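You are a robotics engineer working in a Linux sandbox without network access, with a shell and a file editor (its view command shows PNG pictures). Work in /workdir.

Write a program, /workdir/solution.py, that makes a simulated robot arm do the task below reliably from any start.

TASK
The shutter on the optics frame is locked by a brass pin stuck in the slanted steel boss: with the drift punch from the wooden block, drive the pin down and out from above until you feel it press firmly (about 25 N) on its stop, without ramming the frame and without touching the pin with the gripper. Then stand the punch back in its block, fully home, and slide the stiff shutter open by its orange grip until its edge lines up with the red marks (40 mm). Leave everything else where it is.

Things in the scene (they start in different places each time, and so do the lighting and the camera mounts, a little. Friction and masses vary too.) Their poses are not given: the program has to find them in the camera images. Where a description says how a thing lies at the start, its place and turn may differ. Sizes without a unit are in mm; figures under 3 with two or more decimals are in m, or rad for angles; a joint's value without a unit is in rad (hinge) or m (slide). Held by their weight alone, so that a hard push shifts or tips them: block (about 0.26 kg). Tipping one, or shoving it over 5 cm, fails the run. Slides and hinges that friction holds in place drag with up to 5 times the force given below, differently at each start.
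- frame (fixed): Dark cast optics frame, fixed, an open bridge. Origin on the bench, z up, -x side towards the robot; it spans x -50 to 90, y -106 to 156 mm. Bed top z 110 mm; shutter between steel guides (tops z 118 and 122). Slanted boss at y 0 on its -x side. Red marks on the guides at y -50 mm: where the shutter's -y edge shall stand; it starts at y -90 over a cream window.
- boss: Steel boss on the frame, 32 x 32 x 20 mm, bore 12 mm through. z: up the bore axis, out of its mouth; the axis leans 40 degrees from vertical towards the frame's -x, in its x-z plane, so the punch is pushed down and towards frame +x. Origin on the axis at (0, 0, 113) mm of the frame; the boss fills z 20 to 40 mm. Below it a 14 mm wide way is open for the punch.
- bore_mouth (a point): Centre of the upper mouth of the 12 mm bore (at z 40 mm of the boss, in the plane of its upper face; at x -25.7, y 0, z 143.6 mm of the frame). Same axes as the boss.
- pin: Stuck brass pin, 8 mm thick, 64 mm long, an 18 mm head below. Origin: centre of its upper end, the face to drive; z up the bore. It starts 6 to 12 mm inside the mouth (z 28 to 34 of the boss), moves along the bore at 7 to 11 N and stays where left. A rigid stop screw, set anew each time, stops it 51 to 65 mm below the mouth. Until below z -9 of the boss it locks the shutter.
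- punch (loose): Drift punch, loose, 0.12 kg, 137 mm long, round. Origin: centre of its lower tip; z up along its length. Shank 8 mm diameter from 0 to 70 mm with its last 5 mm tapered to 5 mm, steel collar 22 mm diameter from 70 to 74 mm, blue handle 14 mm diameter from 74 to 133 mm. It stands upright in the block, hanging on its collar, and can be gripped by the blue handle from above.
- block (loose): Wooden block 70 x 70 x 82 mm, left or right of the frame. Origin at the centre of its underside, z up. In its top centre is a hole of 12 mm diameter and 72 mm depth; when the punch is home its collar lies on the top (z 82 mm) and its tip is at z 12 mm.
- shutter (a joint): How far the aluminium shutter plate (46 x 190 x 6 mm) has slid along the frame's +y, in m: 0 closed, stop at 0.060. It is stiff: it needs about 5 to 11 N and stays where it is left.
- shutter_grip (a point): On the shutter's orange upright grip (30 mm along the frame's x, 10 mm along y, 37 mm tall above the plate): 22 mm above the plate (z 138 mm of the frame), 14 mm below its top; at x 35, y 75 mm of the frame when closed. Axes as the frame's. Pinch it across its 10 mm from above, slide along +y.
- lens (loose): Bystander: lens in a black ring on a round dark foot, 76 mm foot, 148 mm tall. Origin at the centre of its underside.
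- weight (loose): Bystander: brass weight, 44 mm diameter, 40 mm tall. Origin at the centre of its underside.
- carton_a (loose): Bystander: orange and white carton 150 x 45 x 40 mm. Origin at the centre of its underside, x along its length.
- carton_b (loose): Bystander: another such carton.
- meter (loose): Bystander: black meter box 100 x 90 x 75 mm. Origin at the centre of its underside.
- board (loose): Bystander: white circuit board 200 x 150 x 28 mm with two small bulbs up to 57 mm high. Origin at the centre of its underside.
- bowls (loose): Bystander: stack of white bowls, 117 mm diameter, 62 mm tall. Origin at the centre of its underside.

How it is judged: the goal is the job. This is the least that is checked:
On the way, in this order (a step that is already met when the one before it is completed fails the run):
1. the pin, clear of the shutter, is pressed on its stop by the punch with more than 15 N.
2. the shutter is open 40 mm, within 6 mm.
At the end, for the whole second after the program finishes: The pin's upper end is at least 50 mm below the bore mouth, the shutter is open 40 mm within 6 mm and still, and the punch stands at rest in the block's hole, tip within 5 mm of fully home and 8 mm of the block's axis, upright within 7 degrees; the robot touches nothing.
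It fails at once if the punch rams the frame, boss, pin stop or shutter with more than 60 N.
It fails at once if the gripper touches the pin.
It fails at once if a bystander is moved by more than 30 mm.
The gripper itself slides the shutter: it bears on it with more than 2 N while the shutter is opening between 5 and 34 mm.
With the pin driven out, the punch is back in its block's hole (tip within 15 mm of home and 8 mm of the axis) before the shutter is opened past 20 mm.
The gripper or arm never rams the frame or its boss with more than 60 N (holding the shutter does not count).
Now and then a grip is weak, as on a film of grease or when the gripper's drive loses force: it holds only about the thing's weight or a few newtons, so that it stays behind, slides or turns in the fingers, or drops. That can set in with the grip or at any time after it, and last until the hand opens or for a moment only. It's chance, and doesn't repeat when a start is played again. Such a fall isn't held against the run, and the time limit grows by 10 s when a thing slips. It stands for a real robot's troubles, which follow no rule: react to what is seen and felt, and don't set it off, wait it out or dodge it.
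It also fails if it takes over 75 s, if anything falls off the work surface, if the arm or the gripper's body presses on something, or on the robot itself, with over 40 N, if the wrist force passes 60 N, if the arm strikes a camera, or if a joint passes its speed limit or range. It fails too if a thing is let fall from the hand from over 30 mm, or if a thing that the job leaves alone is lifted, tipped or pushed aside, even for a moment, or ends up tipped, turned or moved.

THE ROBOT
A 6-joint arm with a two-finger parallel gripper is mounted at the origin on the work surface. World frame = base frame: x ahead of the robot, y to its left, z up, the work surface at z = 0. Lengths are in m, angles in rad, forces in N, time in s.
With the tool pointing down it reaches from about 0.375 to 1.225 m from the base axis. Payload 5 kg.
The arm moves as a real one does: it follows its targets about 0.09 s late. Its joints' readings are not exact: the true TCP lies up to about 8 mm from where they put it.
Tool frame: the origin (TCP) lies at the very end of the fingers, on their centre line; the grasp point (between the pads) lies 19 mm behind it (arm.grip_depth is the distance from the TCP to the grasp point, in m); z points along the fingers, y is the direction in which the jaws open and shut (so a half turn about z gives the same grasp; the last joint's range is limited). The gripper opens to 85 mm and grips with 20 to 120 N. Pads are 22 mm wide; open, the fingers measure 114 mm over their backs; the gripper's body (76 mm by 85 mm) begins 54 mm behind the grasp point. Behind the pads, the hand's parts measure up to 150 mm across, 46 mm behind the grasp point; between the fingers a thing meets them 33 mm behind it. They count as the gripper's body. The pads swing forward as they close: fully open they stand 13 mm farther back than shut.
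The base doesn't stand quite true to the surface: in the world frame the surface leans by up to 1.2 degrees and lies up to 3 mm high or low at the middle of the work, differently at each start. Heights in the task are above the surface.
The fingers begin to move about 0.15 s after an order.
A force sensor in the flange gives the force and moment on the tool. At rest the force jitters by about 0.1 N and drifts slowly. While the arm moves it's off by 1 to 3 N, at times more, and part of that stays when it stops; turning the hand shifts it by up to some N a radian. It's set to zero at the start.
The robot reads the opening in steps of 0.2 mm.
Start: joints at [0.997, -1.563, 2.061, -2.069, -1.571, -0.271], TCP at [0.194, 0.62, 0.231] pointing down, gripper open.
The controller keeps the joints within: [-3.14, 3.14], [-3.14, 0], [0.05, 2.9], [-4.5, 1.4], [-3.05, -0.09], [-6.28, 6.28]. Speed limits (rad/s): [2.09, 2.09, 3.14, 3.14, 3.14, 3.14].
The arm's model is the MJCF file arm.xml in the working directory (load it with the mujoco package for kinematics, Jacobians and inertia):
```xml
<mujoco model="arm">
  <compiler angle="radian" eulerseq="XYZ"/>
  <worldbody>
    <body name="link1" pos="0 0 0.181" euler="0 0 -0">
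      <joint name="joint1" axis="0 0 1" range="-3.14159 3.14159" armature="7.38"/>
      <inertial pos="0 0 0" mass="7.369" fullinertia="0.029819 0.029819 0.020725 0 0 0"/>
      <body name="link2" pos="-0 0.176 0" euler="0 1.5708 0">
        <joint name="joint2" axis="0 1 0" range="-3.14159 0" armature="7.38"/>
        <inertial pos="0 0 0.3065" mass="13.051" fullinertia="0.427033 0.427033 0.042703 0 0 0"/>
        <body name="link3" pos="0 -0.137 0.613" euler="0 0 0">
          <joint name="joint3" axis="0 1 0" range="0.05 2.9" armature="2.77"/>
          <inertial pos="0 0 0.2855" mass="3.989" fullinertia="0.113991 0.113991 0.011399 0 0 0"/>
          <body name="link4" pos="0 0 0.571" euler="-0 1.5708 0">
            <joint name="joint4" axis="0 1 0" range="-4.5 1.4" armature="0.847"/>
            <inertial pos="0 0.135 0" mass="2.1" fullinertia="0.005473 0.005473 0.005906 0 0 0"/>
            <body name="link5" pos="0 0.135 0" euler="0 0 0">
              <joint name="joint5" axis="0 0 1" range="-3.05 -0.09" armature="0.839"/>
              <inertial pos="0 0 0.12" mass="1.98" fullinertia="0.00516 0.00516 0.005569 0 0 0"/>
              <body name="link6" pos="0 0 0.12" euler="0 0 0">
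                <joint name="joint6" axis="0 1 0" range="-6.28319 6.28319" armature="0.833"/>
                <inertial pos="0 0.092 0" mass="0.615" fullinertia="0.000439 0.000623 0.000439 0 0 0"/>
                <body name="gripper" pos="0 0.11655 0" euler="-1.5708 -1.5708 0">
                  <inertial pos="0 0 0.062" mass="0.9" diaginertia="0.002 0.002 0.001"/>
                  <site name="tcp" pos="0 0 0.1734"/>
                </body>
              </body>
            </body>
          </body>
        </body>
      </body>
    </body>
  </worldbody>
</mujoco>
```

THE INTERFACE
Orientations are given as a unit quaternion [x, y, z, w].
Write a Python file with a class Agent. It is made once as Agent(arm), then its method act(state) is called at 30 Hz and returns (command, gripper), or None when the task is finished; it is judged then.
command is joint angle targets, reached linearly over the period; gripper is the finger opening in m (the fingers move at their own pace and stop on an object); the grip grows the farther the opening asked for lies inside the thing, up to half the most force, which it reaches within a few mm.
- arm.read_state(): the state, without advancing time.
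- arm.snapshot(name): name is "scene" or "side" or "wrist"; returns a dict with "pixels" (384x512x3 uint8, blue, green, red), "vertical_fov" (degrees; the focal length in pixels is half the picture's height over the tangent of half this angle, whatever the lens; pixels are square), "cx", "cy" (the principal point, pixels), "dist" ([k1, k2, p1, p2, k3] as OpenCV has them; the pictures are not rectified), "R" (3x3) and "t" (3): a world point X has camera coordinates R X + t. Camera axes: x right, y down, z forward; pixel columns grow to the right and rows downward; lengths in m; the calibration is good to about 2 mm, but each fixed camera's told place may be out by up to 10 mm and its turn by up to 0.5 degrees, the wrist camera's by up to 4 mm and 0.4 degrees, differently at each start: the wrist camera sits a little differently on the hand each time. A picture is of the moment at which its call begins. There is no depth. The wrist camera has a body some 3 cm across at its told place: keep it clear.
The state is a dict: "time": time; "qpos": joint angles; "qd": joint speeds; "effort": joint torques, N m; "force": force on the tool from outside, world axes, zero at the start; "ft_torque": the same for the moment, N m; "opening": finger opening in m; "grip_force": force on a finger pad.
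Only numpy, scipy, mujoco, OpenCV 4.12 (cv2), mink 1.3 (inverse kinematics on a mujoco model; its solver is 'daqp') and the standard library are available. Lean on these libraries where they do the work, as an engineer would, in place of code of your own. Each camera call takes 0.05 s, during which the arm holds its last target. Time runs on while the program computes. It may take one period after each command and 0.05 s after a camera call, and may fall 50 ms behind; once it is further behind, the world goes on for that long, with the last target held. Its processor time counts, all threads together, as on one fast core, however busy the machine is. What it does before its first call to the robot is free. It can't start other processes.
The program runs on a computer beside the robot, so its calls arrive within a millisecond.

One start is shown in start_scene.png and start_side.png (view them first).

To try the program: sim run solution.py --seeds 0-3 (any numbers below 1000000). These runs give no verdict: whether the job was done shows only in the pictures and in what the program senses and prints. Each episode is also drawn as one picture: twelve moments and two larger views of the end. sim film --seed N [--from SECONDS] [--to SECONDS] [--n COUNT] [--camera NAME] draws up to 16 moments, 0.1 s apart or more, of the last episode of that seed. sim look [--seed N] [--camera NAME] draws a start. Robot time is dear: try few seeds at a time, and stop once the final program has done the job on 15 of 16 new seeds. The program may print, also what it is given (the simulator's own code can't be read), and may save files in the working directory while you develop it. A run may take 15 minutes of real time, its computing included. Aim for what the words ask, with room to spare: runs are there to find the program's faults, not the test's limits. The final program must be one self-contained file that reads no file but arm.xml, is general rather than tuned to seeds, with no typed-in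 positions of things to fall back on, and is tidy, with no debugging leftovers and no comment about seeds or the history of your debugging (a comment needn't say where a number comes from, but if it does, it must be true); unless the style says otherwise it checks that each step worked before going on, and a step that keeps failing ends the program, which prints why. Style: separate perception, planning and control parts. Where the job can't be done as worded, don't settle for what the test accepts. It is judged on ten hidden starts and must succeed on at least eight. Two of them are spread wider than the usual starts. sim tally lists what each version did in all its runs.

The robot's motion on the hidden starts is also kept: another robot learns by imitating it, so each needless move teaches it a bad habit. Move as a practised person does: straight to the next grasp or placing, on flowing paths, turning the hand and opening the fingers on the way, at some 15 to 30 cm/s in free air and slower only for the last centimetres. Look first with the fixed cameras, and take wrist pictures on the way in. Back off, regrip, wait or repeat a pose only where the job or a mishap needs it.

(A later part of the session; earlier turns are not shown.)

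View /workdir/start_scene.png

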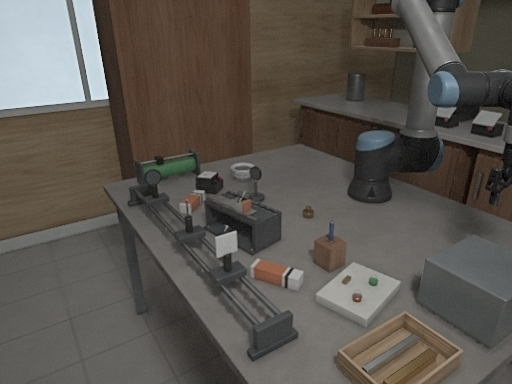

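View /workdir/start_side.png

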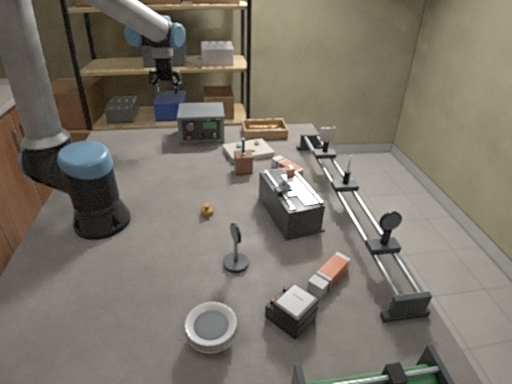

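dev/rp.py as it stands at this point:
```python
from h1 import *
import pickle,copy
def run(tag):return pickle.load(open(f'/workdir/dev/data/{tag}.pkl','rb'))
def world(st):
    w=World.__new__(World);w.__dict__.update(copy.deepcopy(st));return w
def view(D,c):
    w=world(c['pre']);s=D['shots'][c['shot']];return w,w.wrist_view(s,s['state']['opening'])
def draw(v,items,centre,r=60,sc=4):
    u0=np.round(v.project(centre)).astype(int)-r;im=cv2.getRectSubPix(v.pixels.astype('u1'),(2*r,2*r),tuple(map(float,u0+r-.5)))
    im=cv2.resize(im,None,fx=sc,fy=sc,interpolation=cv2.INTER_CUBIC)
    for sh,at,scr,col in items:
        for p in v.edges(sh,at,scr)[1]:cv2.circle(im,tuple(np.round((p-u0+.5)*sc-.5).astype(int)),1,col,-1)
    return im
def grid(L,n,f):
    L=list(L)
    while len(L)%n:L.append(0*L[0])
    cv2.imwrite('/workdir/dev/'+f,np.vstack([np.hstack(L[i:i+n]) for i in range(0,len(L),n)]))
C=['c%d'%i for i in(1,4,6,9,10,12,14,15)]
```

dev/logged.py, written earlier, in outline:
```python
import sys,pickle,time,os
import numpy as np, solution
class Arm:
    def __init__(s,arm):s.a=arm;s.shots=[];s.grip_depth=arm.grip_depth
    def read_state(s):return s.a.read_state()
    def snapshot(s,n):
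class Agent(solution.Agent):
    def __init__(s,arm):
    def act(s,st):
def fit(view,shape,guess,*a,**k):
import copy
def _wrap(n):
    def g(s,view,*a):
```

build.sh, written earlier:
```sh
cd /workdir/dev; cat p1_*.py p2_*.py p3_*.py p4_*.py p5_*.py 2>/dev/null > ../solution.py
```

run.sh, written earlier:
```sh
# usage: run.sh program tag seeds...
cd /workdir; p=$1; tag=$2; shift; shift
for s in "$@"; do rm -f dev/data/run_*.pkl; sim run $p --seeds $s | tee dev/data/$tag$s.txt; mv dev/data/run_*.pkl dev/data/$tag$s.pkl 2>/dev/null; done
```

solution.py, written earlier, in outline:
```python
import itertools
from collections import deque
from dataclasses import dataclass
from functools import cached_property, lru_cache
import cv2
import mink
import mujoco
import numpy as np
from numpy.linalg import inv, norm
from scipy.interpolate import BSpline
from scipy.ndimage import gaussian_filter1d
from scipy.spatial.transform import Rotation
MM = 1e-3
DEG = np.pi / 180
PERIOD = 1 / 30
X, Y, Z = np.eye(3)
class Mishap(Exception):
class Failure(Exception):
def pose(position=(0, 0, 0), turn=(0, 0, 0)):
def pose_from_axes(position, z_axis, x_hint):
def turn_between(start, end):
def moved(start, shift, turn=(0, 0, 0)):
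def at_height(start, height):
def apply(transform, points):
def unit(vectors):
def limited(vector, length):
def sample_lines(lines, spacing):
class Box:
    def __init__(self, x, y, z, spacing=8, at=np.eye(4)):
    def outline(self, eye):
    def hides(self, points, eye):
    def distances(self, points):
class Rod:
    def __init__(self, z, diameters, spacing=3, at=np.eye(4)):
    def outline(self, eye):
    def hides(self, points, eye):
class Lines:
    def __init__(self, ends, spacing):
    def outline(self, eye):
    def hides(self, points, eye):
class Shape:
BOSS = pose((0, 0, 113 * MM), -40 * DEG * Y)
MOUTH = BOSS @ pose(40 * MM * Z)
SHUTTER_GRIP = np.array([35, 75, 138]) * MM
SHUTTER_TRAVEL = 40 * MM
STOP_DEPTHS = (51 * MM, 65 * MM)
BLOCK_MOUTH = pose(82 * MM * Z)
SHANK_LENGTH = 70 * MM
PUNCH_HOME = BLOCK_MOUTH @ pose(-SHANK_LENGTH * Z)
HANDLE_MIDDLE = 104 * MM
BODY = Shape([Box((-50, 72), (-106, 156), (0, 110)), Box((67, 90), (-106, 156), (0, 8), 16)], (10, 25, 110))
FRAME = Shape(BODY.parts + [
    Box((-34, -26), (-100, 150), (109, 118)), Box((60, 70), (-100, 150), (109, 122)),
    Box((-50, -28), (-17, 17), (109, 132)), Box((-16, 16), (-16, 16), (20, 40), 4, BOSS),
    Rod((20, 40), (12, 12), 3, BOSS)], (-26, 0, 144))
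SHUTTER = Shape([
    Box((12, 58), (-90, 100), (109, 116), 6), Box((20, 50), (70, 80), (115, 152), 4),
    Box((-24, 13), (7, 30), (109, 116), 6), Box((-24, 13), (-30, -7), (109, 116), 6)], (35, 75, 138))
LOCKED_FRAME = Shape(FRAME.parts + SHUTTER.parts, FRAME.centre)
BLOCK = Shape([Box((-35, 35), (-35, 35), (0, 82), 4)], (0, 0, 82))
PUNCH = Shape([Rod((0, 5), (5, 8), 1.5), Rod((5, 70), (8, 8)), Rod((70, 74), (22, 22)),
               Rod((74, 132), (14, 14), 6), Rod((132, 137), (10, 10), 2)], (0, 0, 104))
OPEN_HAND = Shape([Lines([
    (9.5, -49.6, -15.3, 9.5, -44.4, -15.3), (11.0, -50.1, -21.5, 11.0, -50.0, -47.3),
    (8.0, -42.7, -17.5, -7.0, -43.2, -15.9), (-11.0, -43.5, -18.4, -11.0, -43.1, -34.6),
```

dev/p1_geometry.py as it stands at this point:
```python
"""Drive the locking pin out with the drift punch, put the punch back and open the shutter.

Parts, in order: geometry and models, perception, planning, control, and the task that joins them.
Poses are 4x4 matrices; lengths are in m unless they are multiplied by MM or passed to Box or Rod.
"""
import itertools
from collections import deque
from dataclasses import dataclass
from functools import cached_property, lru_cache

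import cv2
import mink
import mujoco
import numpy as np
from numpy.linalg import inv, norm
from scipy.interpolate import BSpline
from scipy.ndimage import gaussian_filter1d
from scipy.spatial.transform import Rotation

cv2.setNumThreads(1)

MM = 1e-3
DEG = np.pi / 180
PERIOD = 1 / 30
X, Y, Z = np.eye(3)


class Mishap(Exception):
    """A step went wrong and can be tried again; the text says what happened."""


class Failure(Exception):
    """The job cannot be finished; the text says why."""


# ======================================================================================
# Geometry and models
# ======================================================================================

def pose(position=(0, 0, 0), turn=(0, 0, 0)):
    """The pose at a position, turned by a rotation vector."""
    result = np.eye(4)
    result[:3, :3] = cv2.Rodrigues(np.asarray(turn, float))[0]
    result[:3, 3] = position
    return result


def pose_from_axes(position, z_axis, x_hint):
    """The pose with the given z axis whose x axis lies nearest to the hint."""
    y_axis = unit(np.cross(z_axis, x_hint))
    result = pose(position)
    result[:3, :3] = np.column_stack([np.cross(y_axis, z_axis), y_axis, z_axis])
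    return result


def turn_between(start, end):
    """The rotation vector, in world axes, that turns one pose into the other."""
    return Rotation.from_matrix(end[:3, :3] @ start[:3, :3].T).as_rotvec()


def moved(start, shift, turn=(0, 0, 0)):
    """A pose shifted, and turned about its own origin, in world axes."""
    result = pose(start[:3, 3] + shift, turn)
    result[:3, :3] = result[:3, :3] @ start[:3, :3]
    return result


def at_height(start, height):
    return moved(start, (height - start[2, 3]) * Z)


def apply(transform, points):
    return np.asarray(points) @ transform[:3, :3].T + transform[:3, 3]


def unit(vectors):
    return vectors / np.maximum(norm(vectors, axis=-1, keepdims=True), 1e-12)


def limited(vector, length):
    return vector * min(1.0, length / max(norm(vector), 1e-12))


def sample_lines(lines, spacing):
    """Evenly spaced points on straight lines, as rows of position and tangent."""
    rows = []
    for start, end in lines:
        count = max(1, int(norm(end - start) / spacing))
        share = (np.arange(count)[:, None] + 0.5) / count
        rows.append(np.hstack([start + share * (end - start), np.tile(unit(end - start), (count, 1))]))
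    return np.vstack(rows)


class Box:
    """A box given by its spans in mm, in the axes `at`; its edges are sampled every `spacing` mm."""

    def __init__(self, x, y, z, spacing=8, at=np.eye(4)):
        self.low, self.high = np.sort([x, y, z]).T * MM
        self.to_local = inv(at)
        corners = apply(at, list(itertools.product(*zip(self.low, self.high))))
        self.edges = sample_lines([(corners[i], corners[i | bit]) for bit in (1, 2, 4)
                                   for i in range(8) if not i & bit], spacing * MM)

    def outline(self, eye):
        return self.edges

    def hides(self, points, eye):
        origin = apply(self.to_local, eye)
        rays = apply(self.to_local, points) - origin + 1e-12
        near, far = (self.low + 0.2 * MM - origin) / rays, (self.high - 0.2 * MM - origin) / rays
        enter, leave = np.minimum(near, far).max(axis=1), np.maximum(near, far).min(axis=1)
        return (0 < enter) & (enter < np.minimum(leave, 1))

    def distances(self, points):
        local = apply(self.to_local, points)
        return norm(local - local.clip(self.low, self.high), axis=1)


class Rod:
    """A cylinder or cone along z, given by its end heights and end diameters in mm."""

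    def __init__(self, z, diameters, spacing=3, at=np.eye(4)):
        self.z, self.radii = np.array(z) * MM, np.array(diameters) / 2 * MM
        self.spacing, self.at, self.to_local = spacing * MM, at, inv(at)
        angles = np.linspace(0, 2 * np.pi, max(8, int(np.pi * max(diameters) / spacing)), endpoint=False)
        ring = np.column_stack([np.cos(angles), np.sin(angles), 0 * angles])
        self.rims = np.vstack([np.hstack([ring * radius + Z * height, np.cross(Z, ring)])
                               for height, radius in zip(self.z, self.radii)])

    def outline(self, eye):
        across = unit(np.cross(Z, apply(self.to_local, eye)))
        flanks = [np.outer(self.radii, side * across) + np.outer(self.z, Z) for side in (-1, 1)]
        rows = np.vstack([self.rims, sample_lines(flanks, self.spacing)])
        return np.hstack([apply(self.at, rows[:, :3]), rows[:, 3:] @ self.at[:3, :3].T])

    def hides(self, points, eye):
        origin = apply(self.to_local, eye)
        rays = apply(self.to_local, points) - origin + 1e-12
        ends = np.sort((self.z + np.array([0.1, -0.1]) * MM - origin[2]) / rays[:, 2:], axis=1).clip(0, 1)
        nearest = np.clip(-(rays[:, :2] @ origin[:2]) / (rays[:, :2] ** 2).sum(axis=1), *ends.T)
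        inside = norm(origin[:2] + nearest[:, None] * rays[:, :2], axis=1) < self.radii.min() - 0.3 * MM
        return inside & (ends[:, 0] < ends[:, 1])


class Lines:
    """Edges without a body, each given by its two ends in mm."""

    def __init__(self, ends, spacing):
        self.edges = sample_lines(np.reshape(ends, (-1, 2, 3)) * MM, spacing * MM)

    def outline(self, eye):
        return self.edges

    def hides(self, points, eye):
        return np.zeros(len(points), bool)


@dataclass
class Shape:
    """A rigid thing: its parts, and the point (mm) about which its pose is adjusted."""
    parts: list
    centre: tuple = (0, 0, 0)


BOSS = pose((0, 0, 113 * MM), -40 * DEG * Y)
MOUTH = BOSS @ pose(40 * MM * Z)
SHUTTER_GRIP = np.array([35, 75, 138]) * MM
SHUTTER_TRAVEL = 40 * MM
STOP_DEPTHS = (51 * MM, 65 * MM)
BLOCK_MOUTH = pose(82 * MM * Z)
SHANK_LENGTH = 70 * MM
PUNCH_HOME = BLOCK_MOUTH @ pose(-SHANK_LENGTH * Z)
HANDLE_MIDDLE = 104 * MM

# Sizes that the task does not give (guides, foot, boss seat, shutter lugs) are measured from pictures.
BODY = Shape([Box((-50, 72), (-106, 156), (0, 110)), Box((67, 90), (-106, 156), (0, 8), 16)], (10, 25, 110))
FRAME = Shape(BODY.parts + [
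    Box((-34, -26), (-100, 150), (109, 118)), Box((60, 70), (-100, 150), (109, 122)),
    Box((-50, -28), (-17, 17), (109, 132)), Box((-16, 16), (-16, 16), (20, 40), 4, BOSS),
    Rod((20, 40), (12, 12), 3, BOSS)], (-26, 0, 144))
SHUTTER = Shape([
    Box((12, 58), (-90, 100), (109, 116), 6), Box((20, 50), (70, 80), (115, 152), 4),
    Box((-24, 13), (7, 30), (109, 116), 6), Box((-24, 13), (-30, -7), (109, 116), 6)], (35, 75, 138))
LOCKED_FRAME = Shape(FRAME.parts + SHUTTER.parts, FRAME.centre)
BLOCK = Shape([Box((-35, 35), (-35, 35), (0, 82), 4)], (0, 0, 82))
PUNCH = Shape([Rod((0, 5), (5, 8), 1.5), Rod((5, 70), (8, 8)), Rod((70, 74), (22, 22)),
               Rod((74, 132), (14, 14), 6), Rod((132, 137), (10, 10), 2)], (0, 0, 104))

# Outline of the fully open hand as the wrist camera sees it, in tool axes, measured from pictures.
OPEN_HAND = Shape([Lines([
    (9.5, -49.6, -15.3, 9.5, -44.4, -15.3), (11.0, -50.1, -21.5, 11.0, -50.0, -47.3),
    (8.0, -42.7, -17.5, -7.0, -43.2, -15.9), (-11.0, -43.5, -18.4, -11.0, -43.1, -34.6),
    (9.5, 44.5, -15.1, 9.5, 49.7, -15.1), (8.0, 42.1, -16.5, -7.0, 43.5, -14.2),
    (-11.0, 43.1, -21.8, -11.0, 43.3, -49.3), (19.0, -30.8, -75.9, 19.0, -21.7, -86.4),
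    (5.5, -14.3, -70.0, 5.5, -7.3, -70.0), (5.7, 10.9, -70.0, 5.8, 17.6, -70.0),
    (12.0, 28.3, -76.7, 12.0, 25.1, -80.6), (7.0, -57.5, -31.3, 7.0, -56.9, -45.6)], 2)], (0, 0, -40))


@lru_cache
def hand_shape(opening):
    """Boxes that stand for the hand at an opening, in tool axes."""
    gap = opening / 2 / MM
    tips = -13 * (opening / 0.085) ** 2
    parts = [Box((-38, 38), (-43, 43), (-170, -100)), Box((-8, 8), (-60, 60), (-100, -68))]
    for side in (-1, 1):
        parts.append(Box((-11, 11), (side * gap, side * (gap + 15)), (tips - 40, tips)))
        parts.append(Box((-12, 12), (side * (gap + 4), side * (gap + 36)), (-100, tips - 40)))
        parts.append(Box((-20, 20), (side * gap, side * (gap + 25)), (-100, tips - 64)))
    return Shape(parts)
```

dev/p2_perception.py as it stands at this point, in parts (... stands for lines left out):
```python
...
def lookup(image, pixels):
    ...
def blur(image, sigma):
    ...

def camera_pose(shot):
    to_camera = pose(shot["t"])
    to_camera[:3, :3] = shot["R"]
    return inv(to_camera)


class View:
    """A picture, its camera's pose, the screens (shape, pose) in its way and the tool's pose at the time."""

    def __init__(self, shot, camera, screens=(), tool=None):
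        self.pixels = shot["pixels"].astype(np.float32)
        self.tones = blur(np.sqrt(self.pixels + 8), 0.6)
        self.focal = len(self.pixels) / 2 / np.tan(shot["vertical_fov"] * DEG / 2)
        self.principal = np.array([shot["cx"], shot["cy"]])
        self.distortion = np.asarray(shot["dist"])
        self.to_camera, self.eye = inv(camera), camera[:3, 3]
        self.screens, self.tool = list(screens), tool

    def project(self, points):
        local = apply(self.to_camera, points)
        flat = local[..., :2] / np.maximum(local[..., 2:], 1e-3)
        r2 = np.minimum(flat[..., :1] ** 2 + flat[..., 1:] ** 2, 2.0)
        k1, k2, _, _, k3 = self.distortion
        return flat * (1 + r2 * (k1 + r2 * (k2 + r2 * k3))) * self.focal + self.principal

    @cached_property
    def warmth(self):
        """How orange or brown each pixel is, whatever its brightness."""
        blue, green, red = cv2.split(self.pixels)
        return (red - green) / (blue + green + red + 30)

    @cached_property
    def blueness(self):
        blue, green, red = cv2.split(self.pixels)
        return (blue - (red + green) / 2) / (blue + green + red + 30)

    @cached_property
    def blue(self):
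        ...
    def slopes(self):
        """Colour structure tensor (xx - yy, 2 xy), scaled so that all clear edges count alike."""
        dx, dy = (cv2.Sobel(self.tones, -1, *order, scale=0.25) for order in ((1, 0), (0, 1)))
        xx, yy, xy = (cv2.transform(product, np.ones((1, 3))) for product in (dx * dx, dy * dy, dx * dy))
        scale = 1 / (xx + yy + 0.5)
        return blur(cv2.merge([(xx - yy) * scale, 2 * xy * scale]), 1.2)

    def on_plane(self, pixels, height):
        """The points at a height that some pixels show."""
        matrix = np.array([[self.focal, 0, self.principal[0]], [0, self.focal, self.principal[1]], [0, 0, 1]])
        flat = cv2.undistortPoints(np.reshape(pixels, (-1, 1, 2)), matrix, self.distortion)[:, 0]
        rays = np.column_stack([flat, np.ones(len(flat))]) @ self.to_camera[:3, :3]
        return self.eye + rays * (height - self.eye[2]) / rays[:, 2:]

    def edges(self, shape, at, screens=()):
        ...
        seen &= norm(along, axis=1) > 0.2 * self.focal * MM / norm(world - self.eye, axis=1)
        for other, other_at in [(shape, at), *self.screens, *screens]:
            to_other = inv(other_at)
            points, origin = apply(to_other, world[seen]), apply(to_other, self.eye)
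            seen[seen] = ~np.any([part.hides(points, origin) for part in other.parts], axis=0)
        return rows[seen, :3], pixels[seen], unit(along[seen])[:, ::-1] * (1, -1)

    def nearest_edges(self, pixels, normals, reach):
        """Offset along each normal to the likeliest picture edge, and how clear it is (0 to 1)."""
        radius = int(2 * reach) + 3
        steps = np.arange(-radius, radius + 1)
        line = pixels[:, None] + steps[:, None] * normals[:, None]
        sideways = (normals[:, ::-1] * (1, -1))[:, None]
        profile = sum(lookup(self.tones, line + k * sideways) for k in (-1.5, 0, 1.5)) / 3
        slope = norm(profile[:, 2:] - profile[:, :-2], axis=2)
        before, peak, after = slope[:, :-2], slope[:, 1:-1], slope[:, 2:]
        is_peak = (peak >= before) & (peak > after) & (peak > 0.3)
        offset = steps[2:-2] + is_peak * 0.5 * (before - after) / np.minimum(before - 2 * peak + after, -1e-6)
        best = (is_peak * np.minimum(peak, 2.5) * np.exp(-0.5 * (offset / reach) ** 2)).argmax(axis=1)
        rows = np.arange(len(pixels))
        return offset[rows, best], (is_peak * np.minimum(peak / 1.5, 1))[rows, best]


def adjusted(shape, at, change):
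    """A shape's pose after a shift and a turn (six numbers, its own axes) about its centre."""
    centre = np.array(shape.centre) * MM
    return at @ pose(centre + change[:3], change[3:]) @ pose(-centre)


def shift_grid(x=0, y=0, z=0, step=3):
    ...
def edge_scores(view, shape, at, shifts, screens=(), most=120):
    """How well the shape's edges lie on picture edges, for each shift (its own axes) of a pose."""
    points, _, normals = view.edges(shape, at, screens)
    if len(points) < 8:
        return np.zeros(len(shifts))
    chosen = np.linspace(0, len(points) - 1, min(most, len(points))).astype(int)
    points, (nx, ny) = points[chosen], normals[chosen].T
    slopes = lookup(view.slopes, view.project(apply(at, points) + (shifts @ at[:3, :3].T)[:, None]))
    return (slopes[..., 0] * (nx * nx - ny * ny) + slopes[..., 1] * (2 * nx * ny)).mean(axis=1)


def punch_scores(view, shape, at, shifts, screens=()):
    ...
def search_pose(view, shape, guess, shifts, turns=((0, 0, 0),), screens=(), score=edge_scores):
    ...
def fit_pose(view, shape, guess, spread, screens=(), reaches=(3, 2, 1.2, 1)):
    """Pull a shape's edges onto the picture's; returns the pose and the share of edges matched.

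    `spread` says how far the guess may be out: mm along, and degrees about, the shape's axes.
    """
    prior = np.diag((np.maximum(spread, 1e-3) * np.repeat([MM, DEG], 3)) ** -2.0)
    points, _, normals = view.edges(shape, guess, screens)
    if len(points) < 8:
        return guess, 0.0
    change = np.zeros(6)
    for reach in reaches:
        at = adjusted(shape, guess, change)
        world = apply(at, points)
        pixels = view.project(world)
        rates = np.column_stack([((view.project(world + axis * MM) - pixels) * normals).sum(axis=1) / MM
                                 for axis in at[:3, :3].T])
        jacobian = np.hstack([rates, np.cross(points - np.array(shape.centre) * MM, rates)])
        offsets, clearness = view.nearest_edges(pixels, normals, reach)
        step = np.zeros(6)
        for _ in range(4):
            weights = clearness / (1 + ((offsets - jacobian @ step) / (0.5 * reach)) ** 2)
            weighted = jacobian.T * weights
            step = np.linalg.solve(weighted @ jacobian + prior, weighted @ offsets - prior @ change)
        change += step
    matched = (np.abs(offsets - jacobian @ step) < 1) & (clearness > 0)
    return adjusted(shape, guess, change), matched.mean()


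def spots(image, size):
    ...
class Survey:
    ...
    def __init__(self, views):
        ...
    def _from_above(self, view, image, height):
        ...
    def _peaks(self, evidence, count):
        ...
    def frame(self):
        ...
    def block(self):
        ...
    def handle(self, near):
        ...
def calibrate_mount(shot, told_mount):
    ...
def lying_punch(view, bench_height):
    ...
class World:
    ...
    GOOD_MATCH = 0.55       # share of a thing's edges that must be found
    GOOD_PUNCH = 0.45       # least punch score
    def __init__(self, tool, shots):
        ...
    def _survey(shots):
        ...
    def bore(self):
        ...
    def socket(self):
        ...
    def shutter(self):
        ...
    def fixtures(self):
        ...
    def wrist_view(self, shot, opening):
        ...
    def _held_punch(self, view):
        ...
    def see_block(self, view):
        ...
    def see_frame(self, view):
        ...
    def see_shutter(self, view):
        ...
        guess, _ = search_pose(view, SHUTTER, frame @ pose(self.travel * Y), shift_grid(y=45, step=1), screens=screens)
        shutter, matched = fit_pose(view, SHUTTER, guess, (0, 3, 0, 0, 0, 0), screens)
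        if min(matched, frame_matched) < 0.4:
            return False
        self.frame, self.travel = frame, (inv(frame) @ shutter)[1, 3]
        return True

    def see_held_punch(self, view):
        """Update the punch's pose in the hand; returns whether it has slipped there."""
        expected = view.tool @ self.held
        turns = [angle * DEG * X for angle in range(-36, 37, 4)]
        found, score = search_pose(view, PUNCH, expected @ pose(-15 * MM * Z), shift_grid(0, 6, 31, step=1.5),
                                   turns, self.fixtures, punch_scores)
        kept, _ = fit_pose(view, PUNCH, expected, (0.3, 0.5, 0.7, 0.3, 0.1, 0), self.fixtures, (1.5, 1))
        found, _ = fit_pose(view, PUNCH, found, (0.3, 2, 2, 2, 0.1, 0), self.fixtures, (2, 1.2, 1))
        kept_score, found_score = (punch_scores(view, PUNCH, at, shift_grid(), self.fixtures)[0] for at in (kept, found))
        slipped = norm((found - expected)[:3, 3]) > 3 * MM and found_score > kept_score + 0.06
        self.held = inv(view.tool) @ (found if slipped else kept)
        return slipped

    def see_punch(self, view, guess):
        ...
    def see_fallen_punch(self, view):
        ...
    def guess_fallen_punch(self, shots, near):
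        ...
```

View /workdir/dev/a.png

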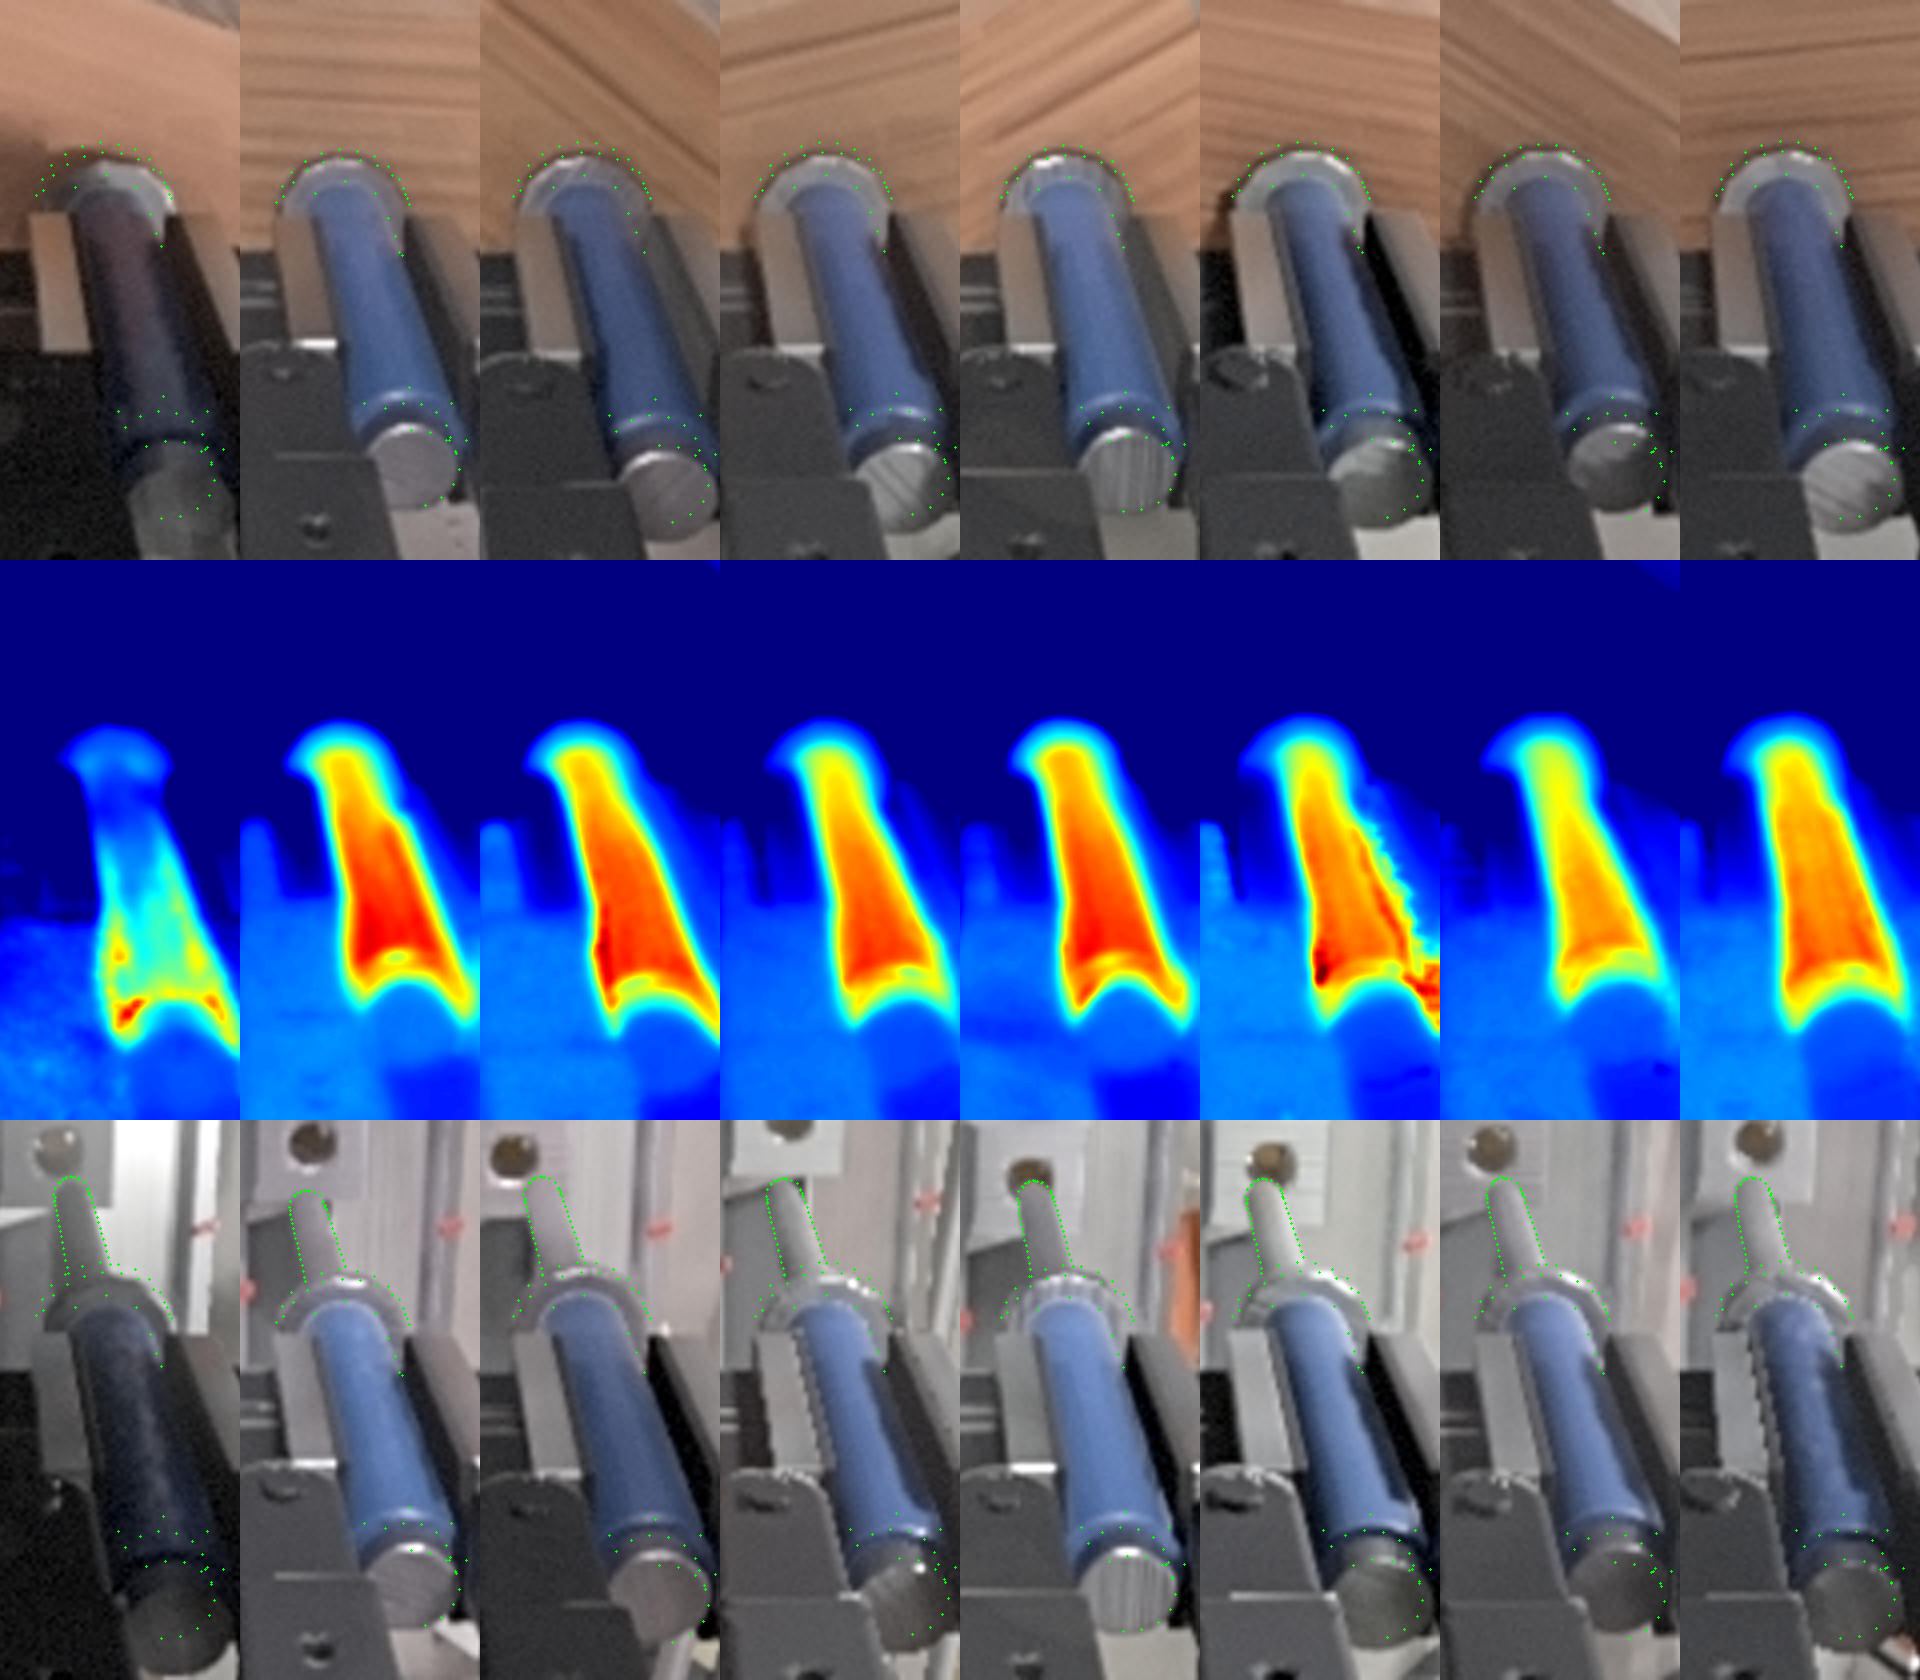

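```bash
cd /workdir/dev; python - <<'E'
s=open('p1_geometry.py').read()
s=s.replace('''"""A cylinder or cone along z, given by its end heights and end diameters in mm."""

    def __init__(self, z, diameters, spacing=3, at=np.eye(4)):''','''"""A cylinder or cone along z, given by its end heights and diameters in mm; one end's rim is an edge."""

    def __init__(self, z, diameters, rim, spacing=3, at=np.eye(4)):''')
s=s.replace('''        angles = np.linspace(0, 2 * np.pi, max(8, int(np.pi * max(diameters) / spacing)), endpoint=False)
''','''        angles = np.linspace(0, 2 * np.pi, int(2 * np.pi * diameters[rim] / spacing), endpoint=False)
''').replace('''        self.rims = np.vstack([np.hstack([ring * radius + Z * height, np.cross(Z, ring)])
                               for height, radius in zip(self.z, self.radii)])
''','''        self.rim = np.hstack([ring * self.radii[rim] + Z * self.z[rim], np.cross(Z, ring)])
''').replace('self.rims,','self.rim,')
s=s.replace("Rod((20, 40), (12, 12), 3, BOSS)","Rod((20, 40), (12, 12), 1, 4, BOSS)")
a=s.index('PUNCH = Shape');b=s.index('# Outline of the fully')
s=s[:a]+'''PUNCH = Shape([Rod((0, 5), (5, 8), 0, 2.5), Rod((5, 70), (8, 8), 1), Rod((71, 74), (22, 22), 0, 4),
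               Rod((74, 133), (14, 14), 0), Rod((134, 137), (10, 10), 1, 1.5)], (0, 0, 104), (1.0, 2.5))

'''+s[b:]
s=s.replace('''"""A rigid thing: its parts, and the point (mm) about which its pose is adjusted."""
    parts: list
    centre: tuple = (0, 0, 0)
''','''"""A rigid thing: its parts, the point (mm) it is adjusted about, and how its edges show."""
    parts: list
    centre: tuple = (0, 0, 0)
    contrast: tuple = (1.0, 1.0)        # weights of brightness and of colour
''').replace("(0, 82), 4)], (0, 0, 82))","(0, 82), 4)], (0, 0, 82), (0.3, 2.5))")
open('p1_geometry.py','w').write(s)
s=open('p2_perception.py').read()
a=s.index('    @cached_property\n    def slopes');b=s.index('    def on_plane');slopes=s[a:b];s=s[:a]+'''    def edge_image(self, shape):
        if shape.contrast not in self._edge_images:
            self._edge_images[shape.contrast] = EdgeImage(self.pixels, *shape.contrast)
        return self._edge_images[shape.contrast]

'''+s[b:]
a=s.index('    def nearest_edges');b=s.index('def adjusted');near=s[a:b];s=s[:a].rstrip()+'\n\n\n'+s[b:]
s=s.replace("        self.tones = blur(np.sqrt(self.pixels + 8), 0.6)\n","").replace("self.screens, self.tool = list(screens), tool\n","self.screens, self.tool = list(screens), tool\n        self._edge_images = {}\n")
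s=s.replace('class View:','''class EdgeImage:
    """A picture prepared for finding edges, with brightness and colour weighted apart."""

    def __init__(self, pixels, brightness, colour):
        mix = colour * np.eye(3) + (brightness - colour) * np.tile([0.114, 0.587, 0.299], (3, 1))
        self.tones = blur(cv2.transform(np.sqrt(pixels + 8), mix), 0.6 if colour == 1 else 0.8)

'''+slopes+near+'class View:')
s=s.replace("view.nearest_edges(","view.edge_image(shape).nearest_edges(").replace("lookup(view.slopes, view.project(apply(at, points) + (shifts @ at[:3, :3].T)[:, None]))","lookup(view.edge_image(shape).slopes, view.project(apply(at, points) + (shifts @ at[:3, :3].T)[:, None]))")
open('p2_perception.py','w').write(s)
E
sh build.sh; cat > t7.py <<'E'
from rp import *
import solution as S_
O=[]
DD={t:run(t) for t in C}
def heldfit(w,v,H):
    e=v.tool@H
    f,sc=search_pose(v,PUNCH,e,shift_grid(0,4,8,step=1),[a*DEG*X for a in(-1.5,0,1.5)],w.fixtures,punch_scores)
    f,q=fit_pose(v,PUNCH,f,(.5,2,2,1,.1,0),w.fixtures,(2,1.2,1));return inv(v.tool)@f,sc,q
for pc in((1,1),(1,2.5),(.6,2.5)):
  PUNCH.contrast=pc;E=[];print('punch',pc)
  for tag,D in DD.items():
    cs=[c for c in D['calls'] if c['name']=='see_held_punch'][:8];R=[]
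    for c in cs:
        w,v=view(D,c);h,sc,q=heldfit(w,v,cs[0]['pre']['held']);R.append(np.r_[(h-w.held)[:3,3]/MM,turn_between(w.held,h)[1]/DEG,sc*10,q*10])
        if pc==(1,2.5) and c in (cs[0],) or pc==(1,2.5) and c is cs[3]:O.append(draw(v,[(PUNCH,v.tool@h,w.fixtures,(0,255,0))],apply(v.tool@w.held,[0,0,.095]),70,4)[:,160:400])
    R=np.array(R);print(tag,np.median(R,0),R.std(0),R[0]);E.append(R.std(0))
  print(np.mean(E,0))
grid(O[0::2]+O[1::2],8,'a.png')
E
sed -i 's/c in (cs\[0\],)/c is cs[0]/' t7.py; python t7.py
```

View /workdir/dev/a.png

```text
punch (1, 1)
c1 [-0.3  0.  -2.7  0.2  5.4  6.3] [1.7 0.2 3.7 1.5 1.1 0.8] [-4.8  0.2 -1.7 -2.4  3.4  5.8]
c4 [-1.4 -0.   0.8 -0.3  9.7  7.8] [0.7 0.1 1.1 0.4 0.3 0.5] [-2.4 -0.1 -0.2 -1.   9.9  7.1]
c6 [-1.6  0.1 -0.3 -1.1  9.6  7.7] [0.9 0.1 1.5 0.4 0.6 0.7] [-2.1  0.1 -3.5 -1.3  9.7  7.7]
c9 [-5.7  0.1  3.8 -1.6  8.2  6.5] [2.9 0.1 5.7 0.3 0.7 0.6] [-3.5  0.2 -1.4 -1.6  9.8  7. ]
c10 [-2.   0.1 -0.6 -1.1  9.5  8.4] [0.7 0.1 0.6 0.4 0.5 0.4] [-2.8  0.3  0.3 -1.3 10.1  8.4]
c12 [-0.6 -0.1 -5.2 -1.5  9.1  7.2] [1.  0.2 1.4 0.5 0.4 0.5] [-2.5  0.  -3.8 -2.1  9.9  7.4]
c14 [-2.   0.1 -1.  -1.6  8.4  7.6] [1.3 0.1 2.7 0.4 0.4 0.7] [-4.   0.1  0.  -2.6  9.   8. ]
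c15 [-1.  -0.1 -4.1 -1.3  8.8  7.2] [0.9 0.1 0.9 0.3 0.7 0.5] [-2.4 -0.1 -3.6 -1.9 10.4  6.6]
[1.3 0.1 2.2 0.5 0.6 0.6]
punch (1, 2.5)
c1 [-0.3 -0.  -7.9 -0.9  5.5  6.3] [1.1 0.1 3.2 1.3 1.  1. ] [-2.5  0.1 -2.6 -1.8  3.7  5.2]
c4 [-1.4  0.1  1.4 -0.2 10.3  8.1] [0.7 0.1 0.7 0.4 0.4 0.5] [-1.   0.2  1.1  0.1 11.1  8.1]
c6 [-1.5  0.1 -0.5 -1.2 10.2  7.6] [1.1 0.1 1.3 0.6 0.4 0.9] [-3.5 -0.2 -3.1 -2.  10.9  6.8]
c9 [-6.1  0.   5.8 -1.6  8.7  5.6] [2.5 0.1 4.6 0.5 0.8 1. ] [-5.4 -0.1  5.5 -1.3 10.8  5.6]
c10 [-2.1  0.1 -0.5 -1.1  9.9  8. ] [0.7 0.1 0.8 0.5 0.6 0.7] [-3.   0.1  0.1 -1.5 11.2  9. ]
c12 [-0.  -0.1 -5.1 -1.2  9.4  7.3] [1.  0.1 1.1 0.6 0.6 0.5] [-2.5 -0.1 -4.2 -2.3 10.6  7.9]
c14 [-1.6  0.2 -0.4 -1.5  8.5  7.9] [1.3 0.1 2.4 0.5 0.5 0.8] [-3.8  0.1  0.1 -2.5  9.9  8. ]
c15 [-0.9 -0.  -3.7 -1.3  9.7  7.5] [1.  0.1 0.8 0.4 0.9 0.6] [-2.4 -0.1 -3.5 -1.9 11.3  6.6]
[1.2 0.1 1.9 0.6 0.7 0.8]
punch (0.6, 2.5)
c1 [-0.5  0.  -8.4 -1.5  5.   6.5] [0.9 0.2 1.8 1.  1.  0.8] [-1.5  0.3 -7.4 -1.6  3.4  6.4]
c4 [-2.2  0.1  1.6 -0.7  9.7  8.1] [0.4 0.1 0.7 0.3 0.5 0.4] [-1.8  0.1  1.5 -0.5 10.9  8.1]
c6 [-2.   0.  -0.3 -1.4  9.7  7.3] [1.  0.1 1.2 0.5 0.5 0.8] [-3.5 -0.2 -2.9 -2.  10.7  7.4]
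c9 [-4.4  0.1  5.6 -1.5  8.4  5.6] [2.3 0.2 4.  0.6 0.8 1.4] [-3.5  0.1 -1.3 -1.6 10.5  7.5]
c10 [-2.6  0.1 -0.2 -1.4  9.4  8.2] [0.6 0.1 1.  0.5 0.7 0.7] [-3.7 -0.  -0.1 -1.9 11.   9. ]
c12 [-0.5 -0.1 -5.2 -1.4  9.   7. ] [0.9 0.2 1.4 0.4 0.6 0.6] [-2.2  0.1 -3.7 -1.9 10.4  6.9]
c14 [-1.7  0.2 -0.2 -1.4  8.1  7.7] [1.2 0.1 2.4 0.4 0.5 1. ] [-3.9  0.2  0.3 -2.5  9.5  8.3]
c15 [-0.8 -0.  -4.1 -1.3  9.4  7.4] [0.8 0.1 0.8 0.3 1.  0.5] [-2.3 -0.  -3.4 -1.9 11.1  6.8]
[1.  0.1 1.7 0.5 0.7 0.8]
```

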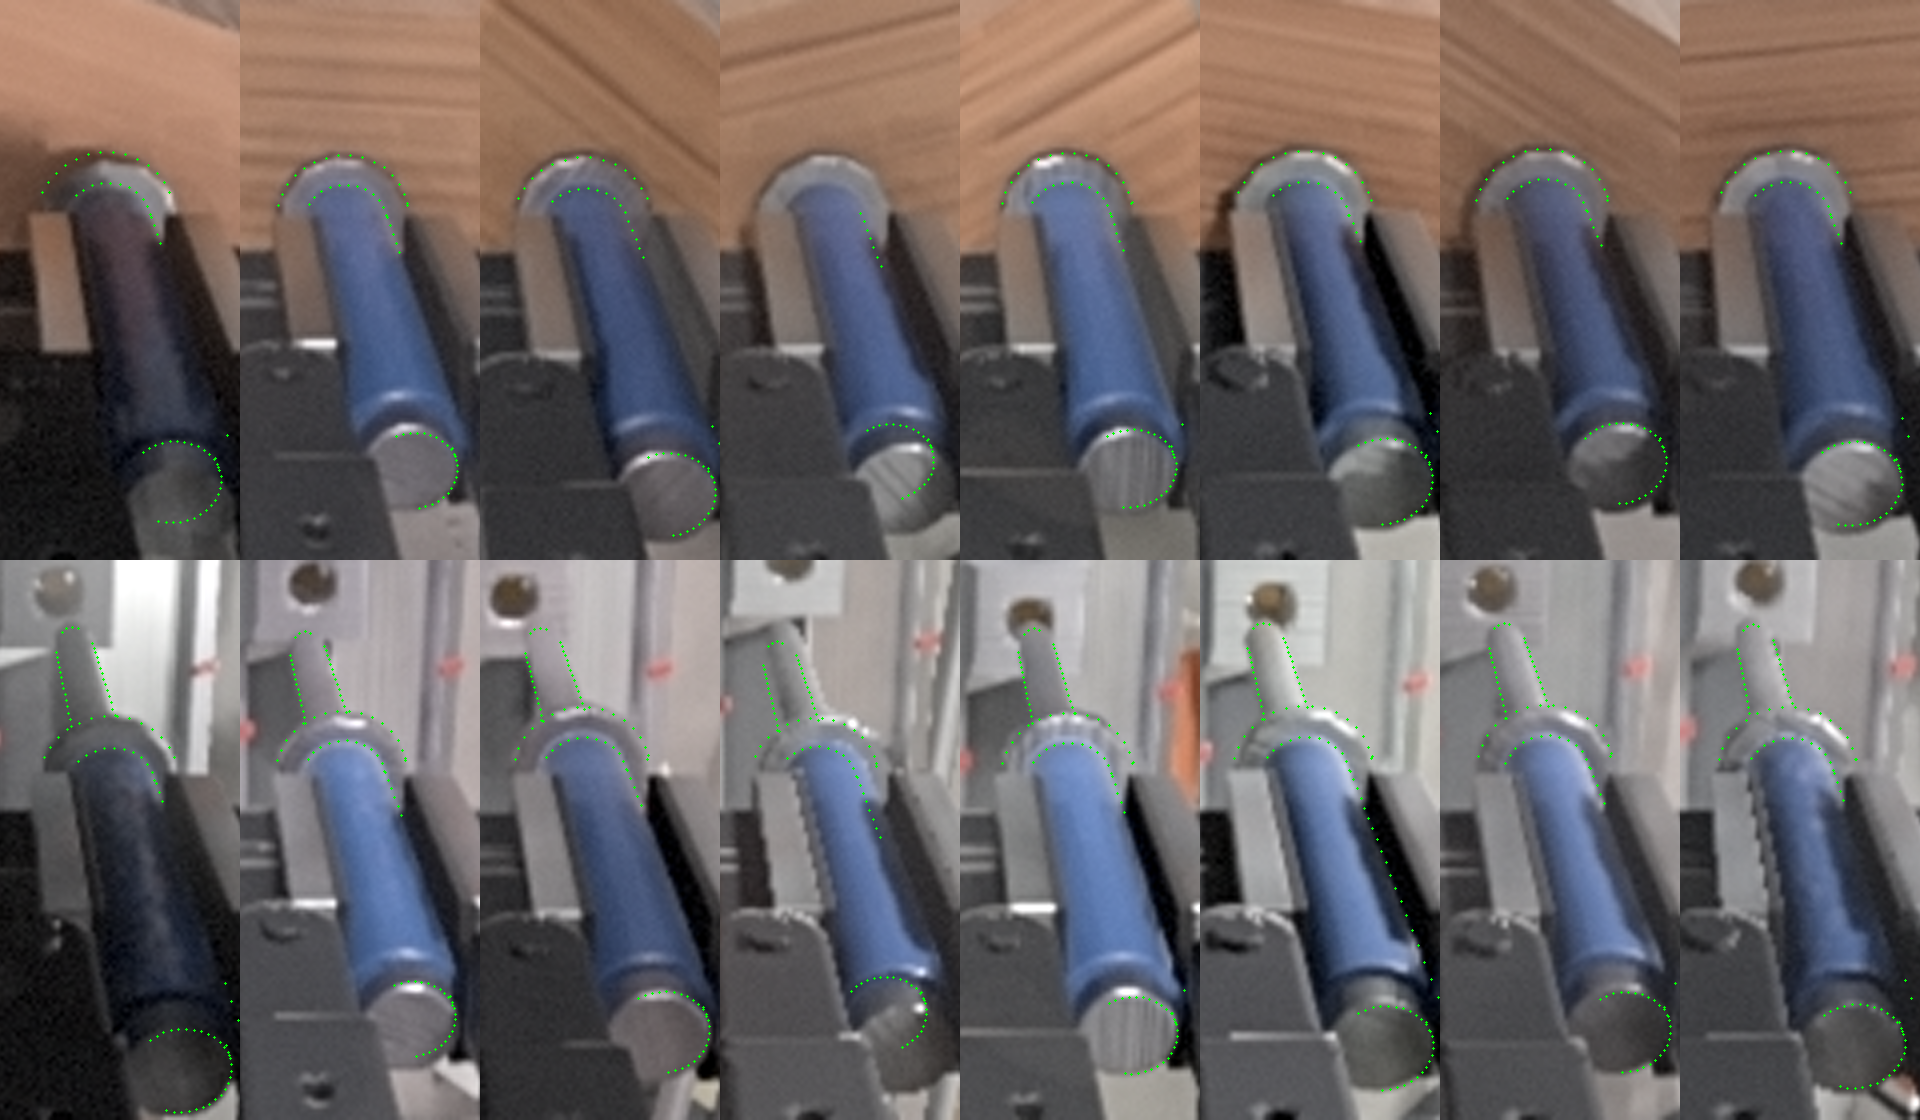

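```bash
cd /workdir/dev; cat > probe2.py <<'E'
import sys;sys.path.insert(0,'/workdir/dev')
from logged import *
from solution import *
import logged
class Agent(logged.Agent):
    def _job(s):
        r=s.robot;w=s.world=World(r.tool,s._still_shots("wrist","scene","side"))
        g=spun(w.punch,w.frame[:3,0])@HAND_ON_PUNCH
        yield from r.follow(Move([r.target,backed_off(g,.09)]));yield from r.wait(.3)
        w.see_block((yield from s._look()))
        p=spun(w.block@PUNCH_HOME,w.frame[:3,0])
        t=p@pose([0,.02,.135],-55*DEG*X)@pose_from_axes((0,0,0),-Z,Y)@pose([0,0,-.01])
        yield from r.follow(Move([r.target,moved(t,.05*Z),t]));yield from r.wait(.3)
        w.see_block((yield from s._look()))
E
sh run.sh dev/probe2.py q 10; cat > t8.py <<'E'
from rp import *
D=run('q10');c=D['calls'][-1];w,v=view(D,c);P=c['post']['block']@PUNCH_HOME
cv2.imwrite('a.png',np.hstack([draw(v,it,apply(P,[0,0,.104]),80,9)[:,400:1040] for it in([],[(PUNCH,P,(),(0,255,0))])]))
E
python t8.py
```

View /workdir/dev/a.png

```text
seed 10: ran (6.42 s, 0.13 s of it while the program computed)
  peaks (forces smoothed over 0.04 s; joint_speed as a share of its limit): {'wrist_N': 0.97, 'joint_speed': 0.34}
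seed 10 drawn, picture: /workdir/pics/film_31_10.png
1 run
```

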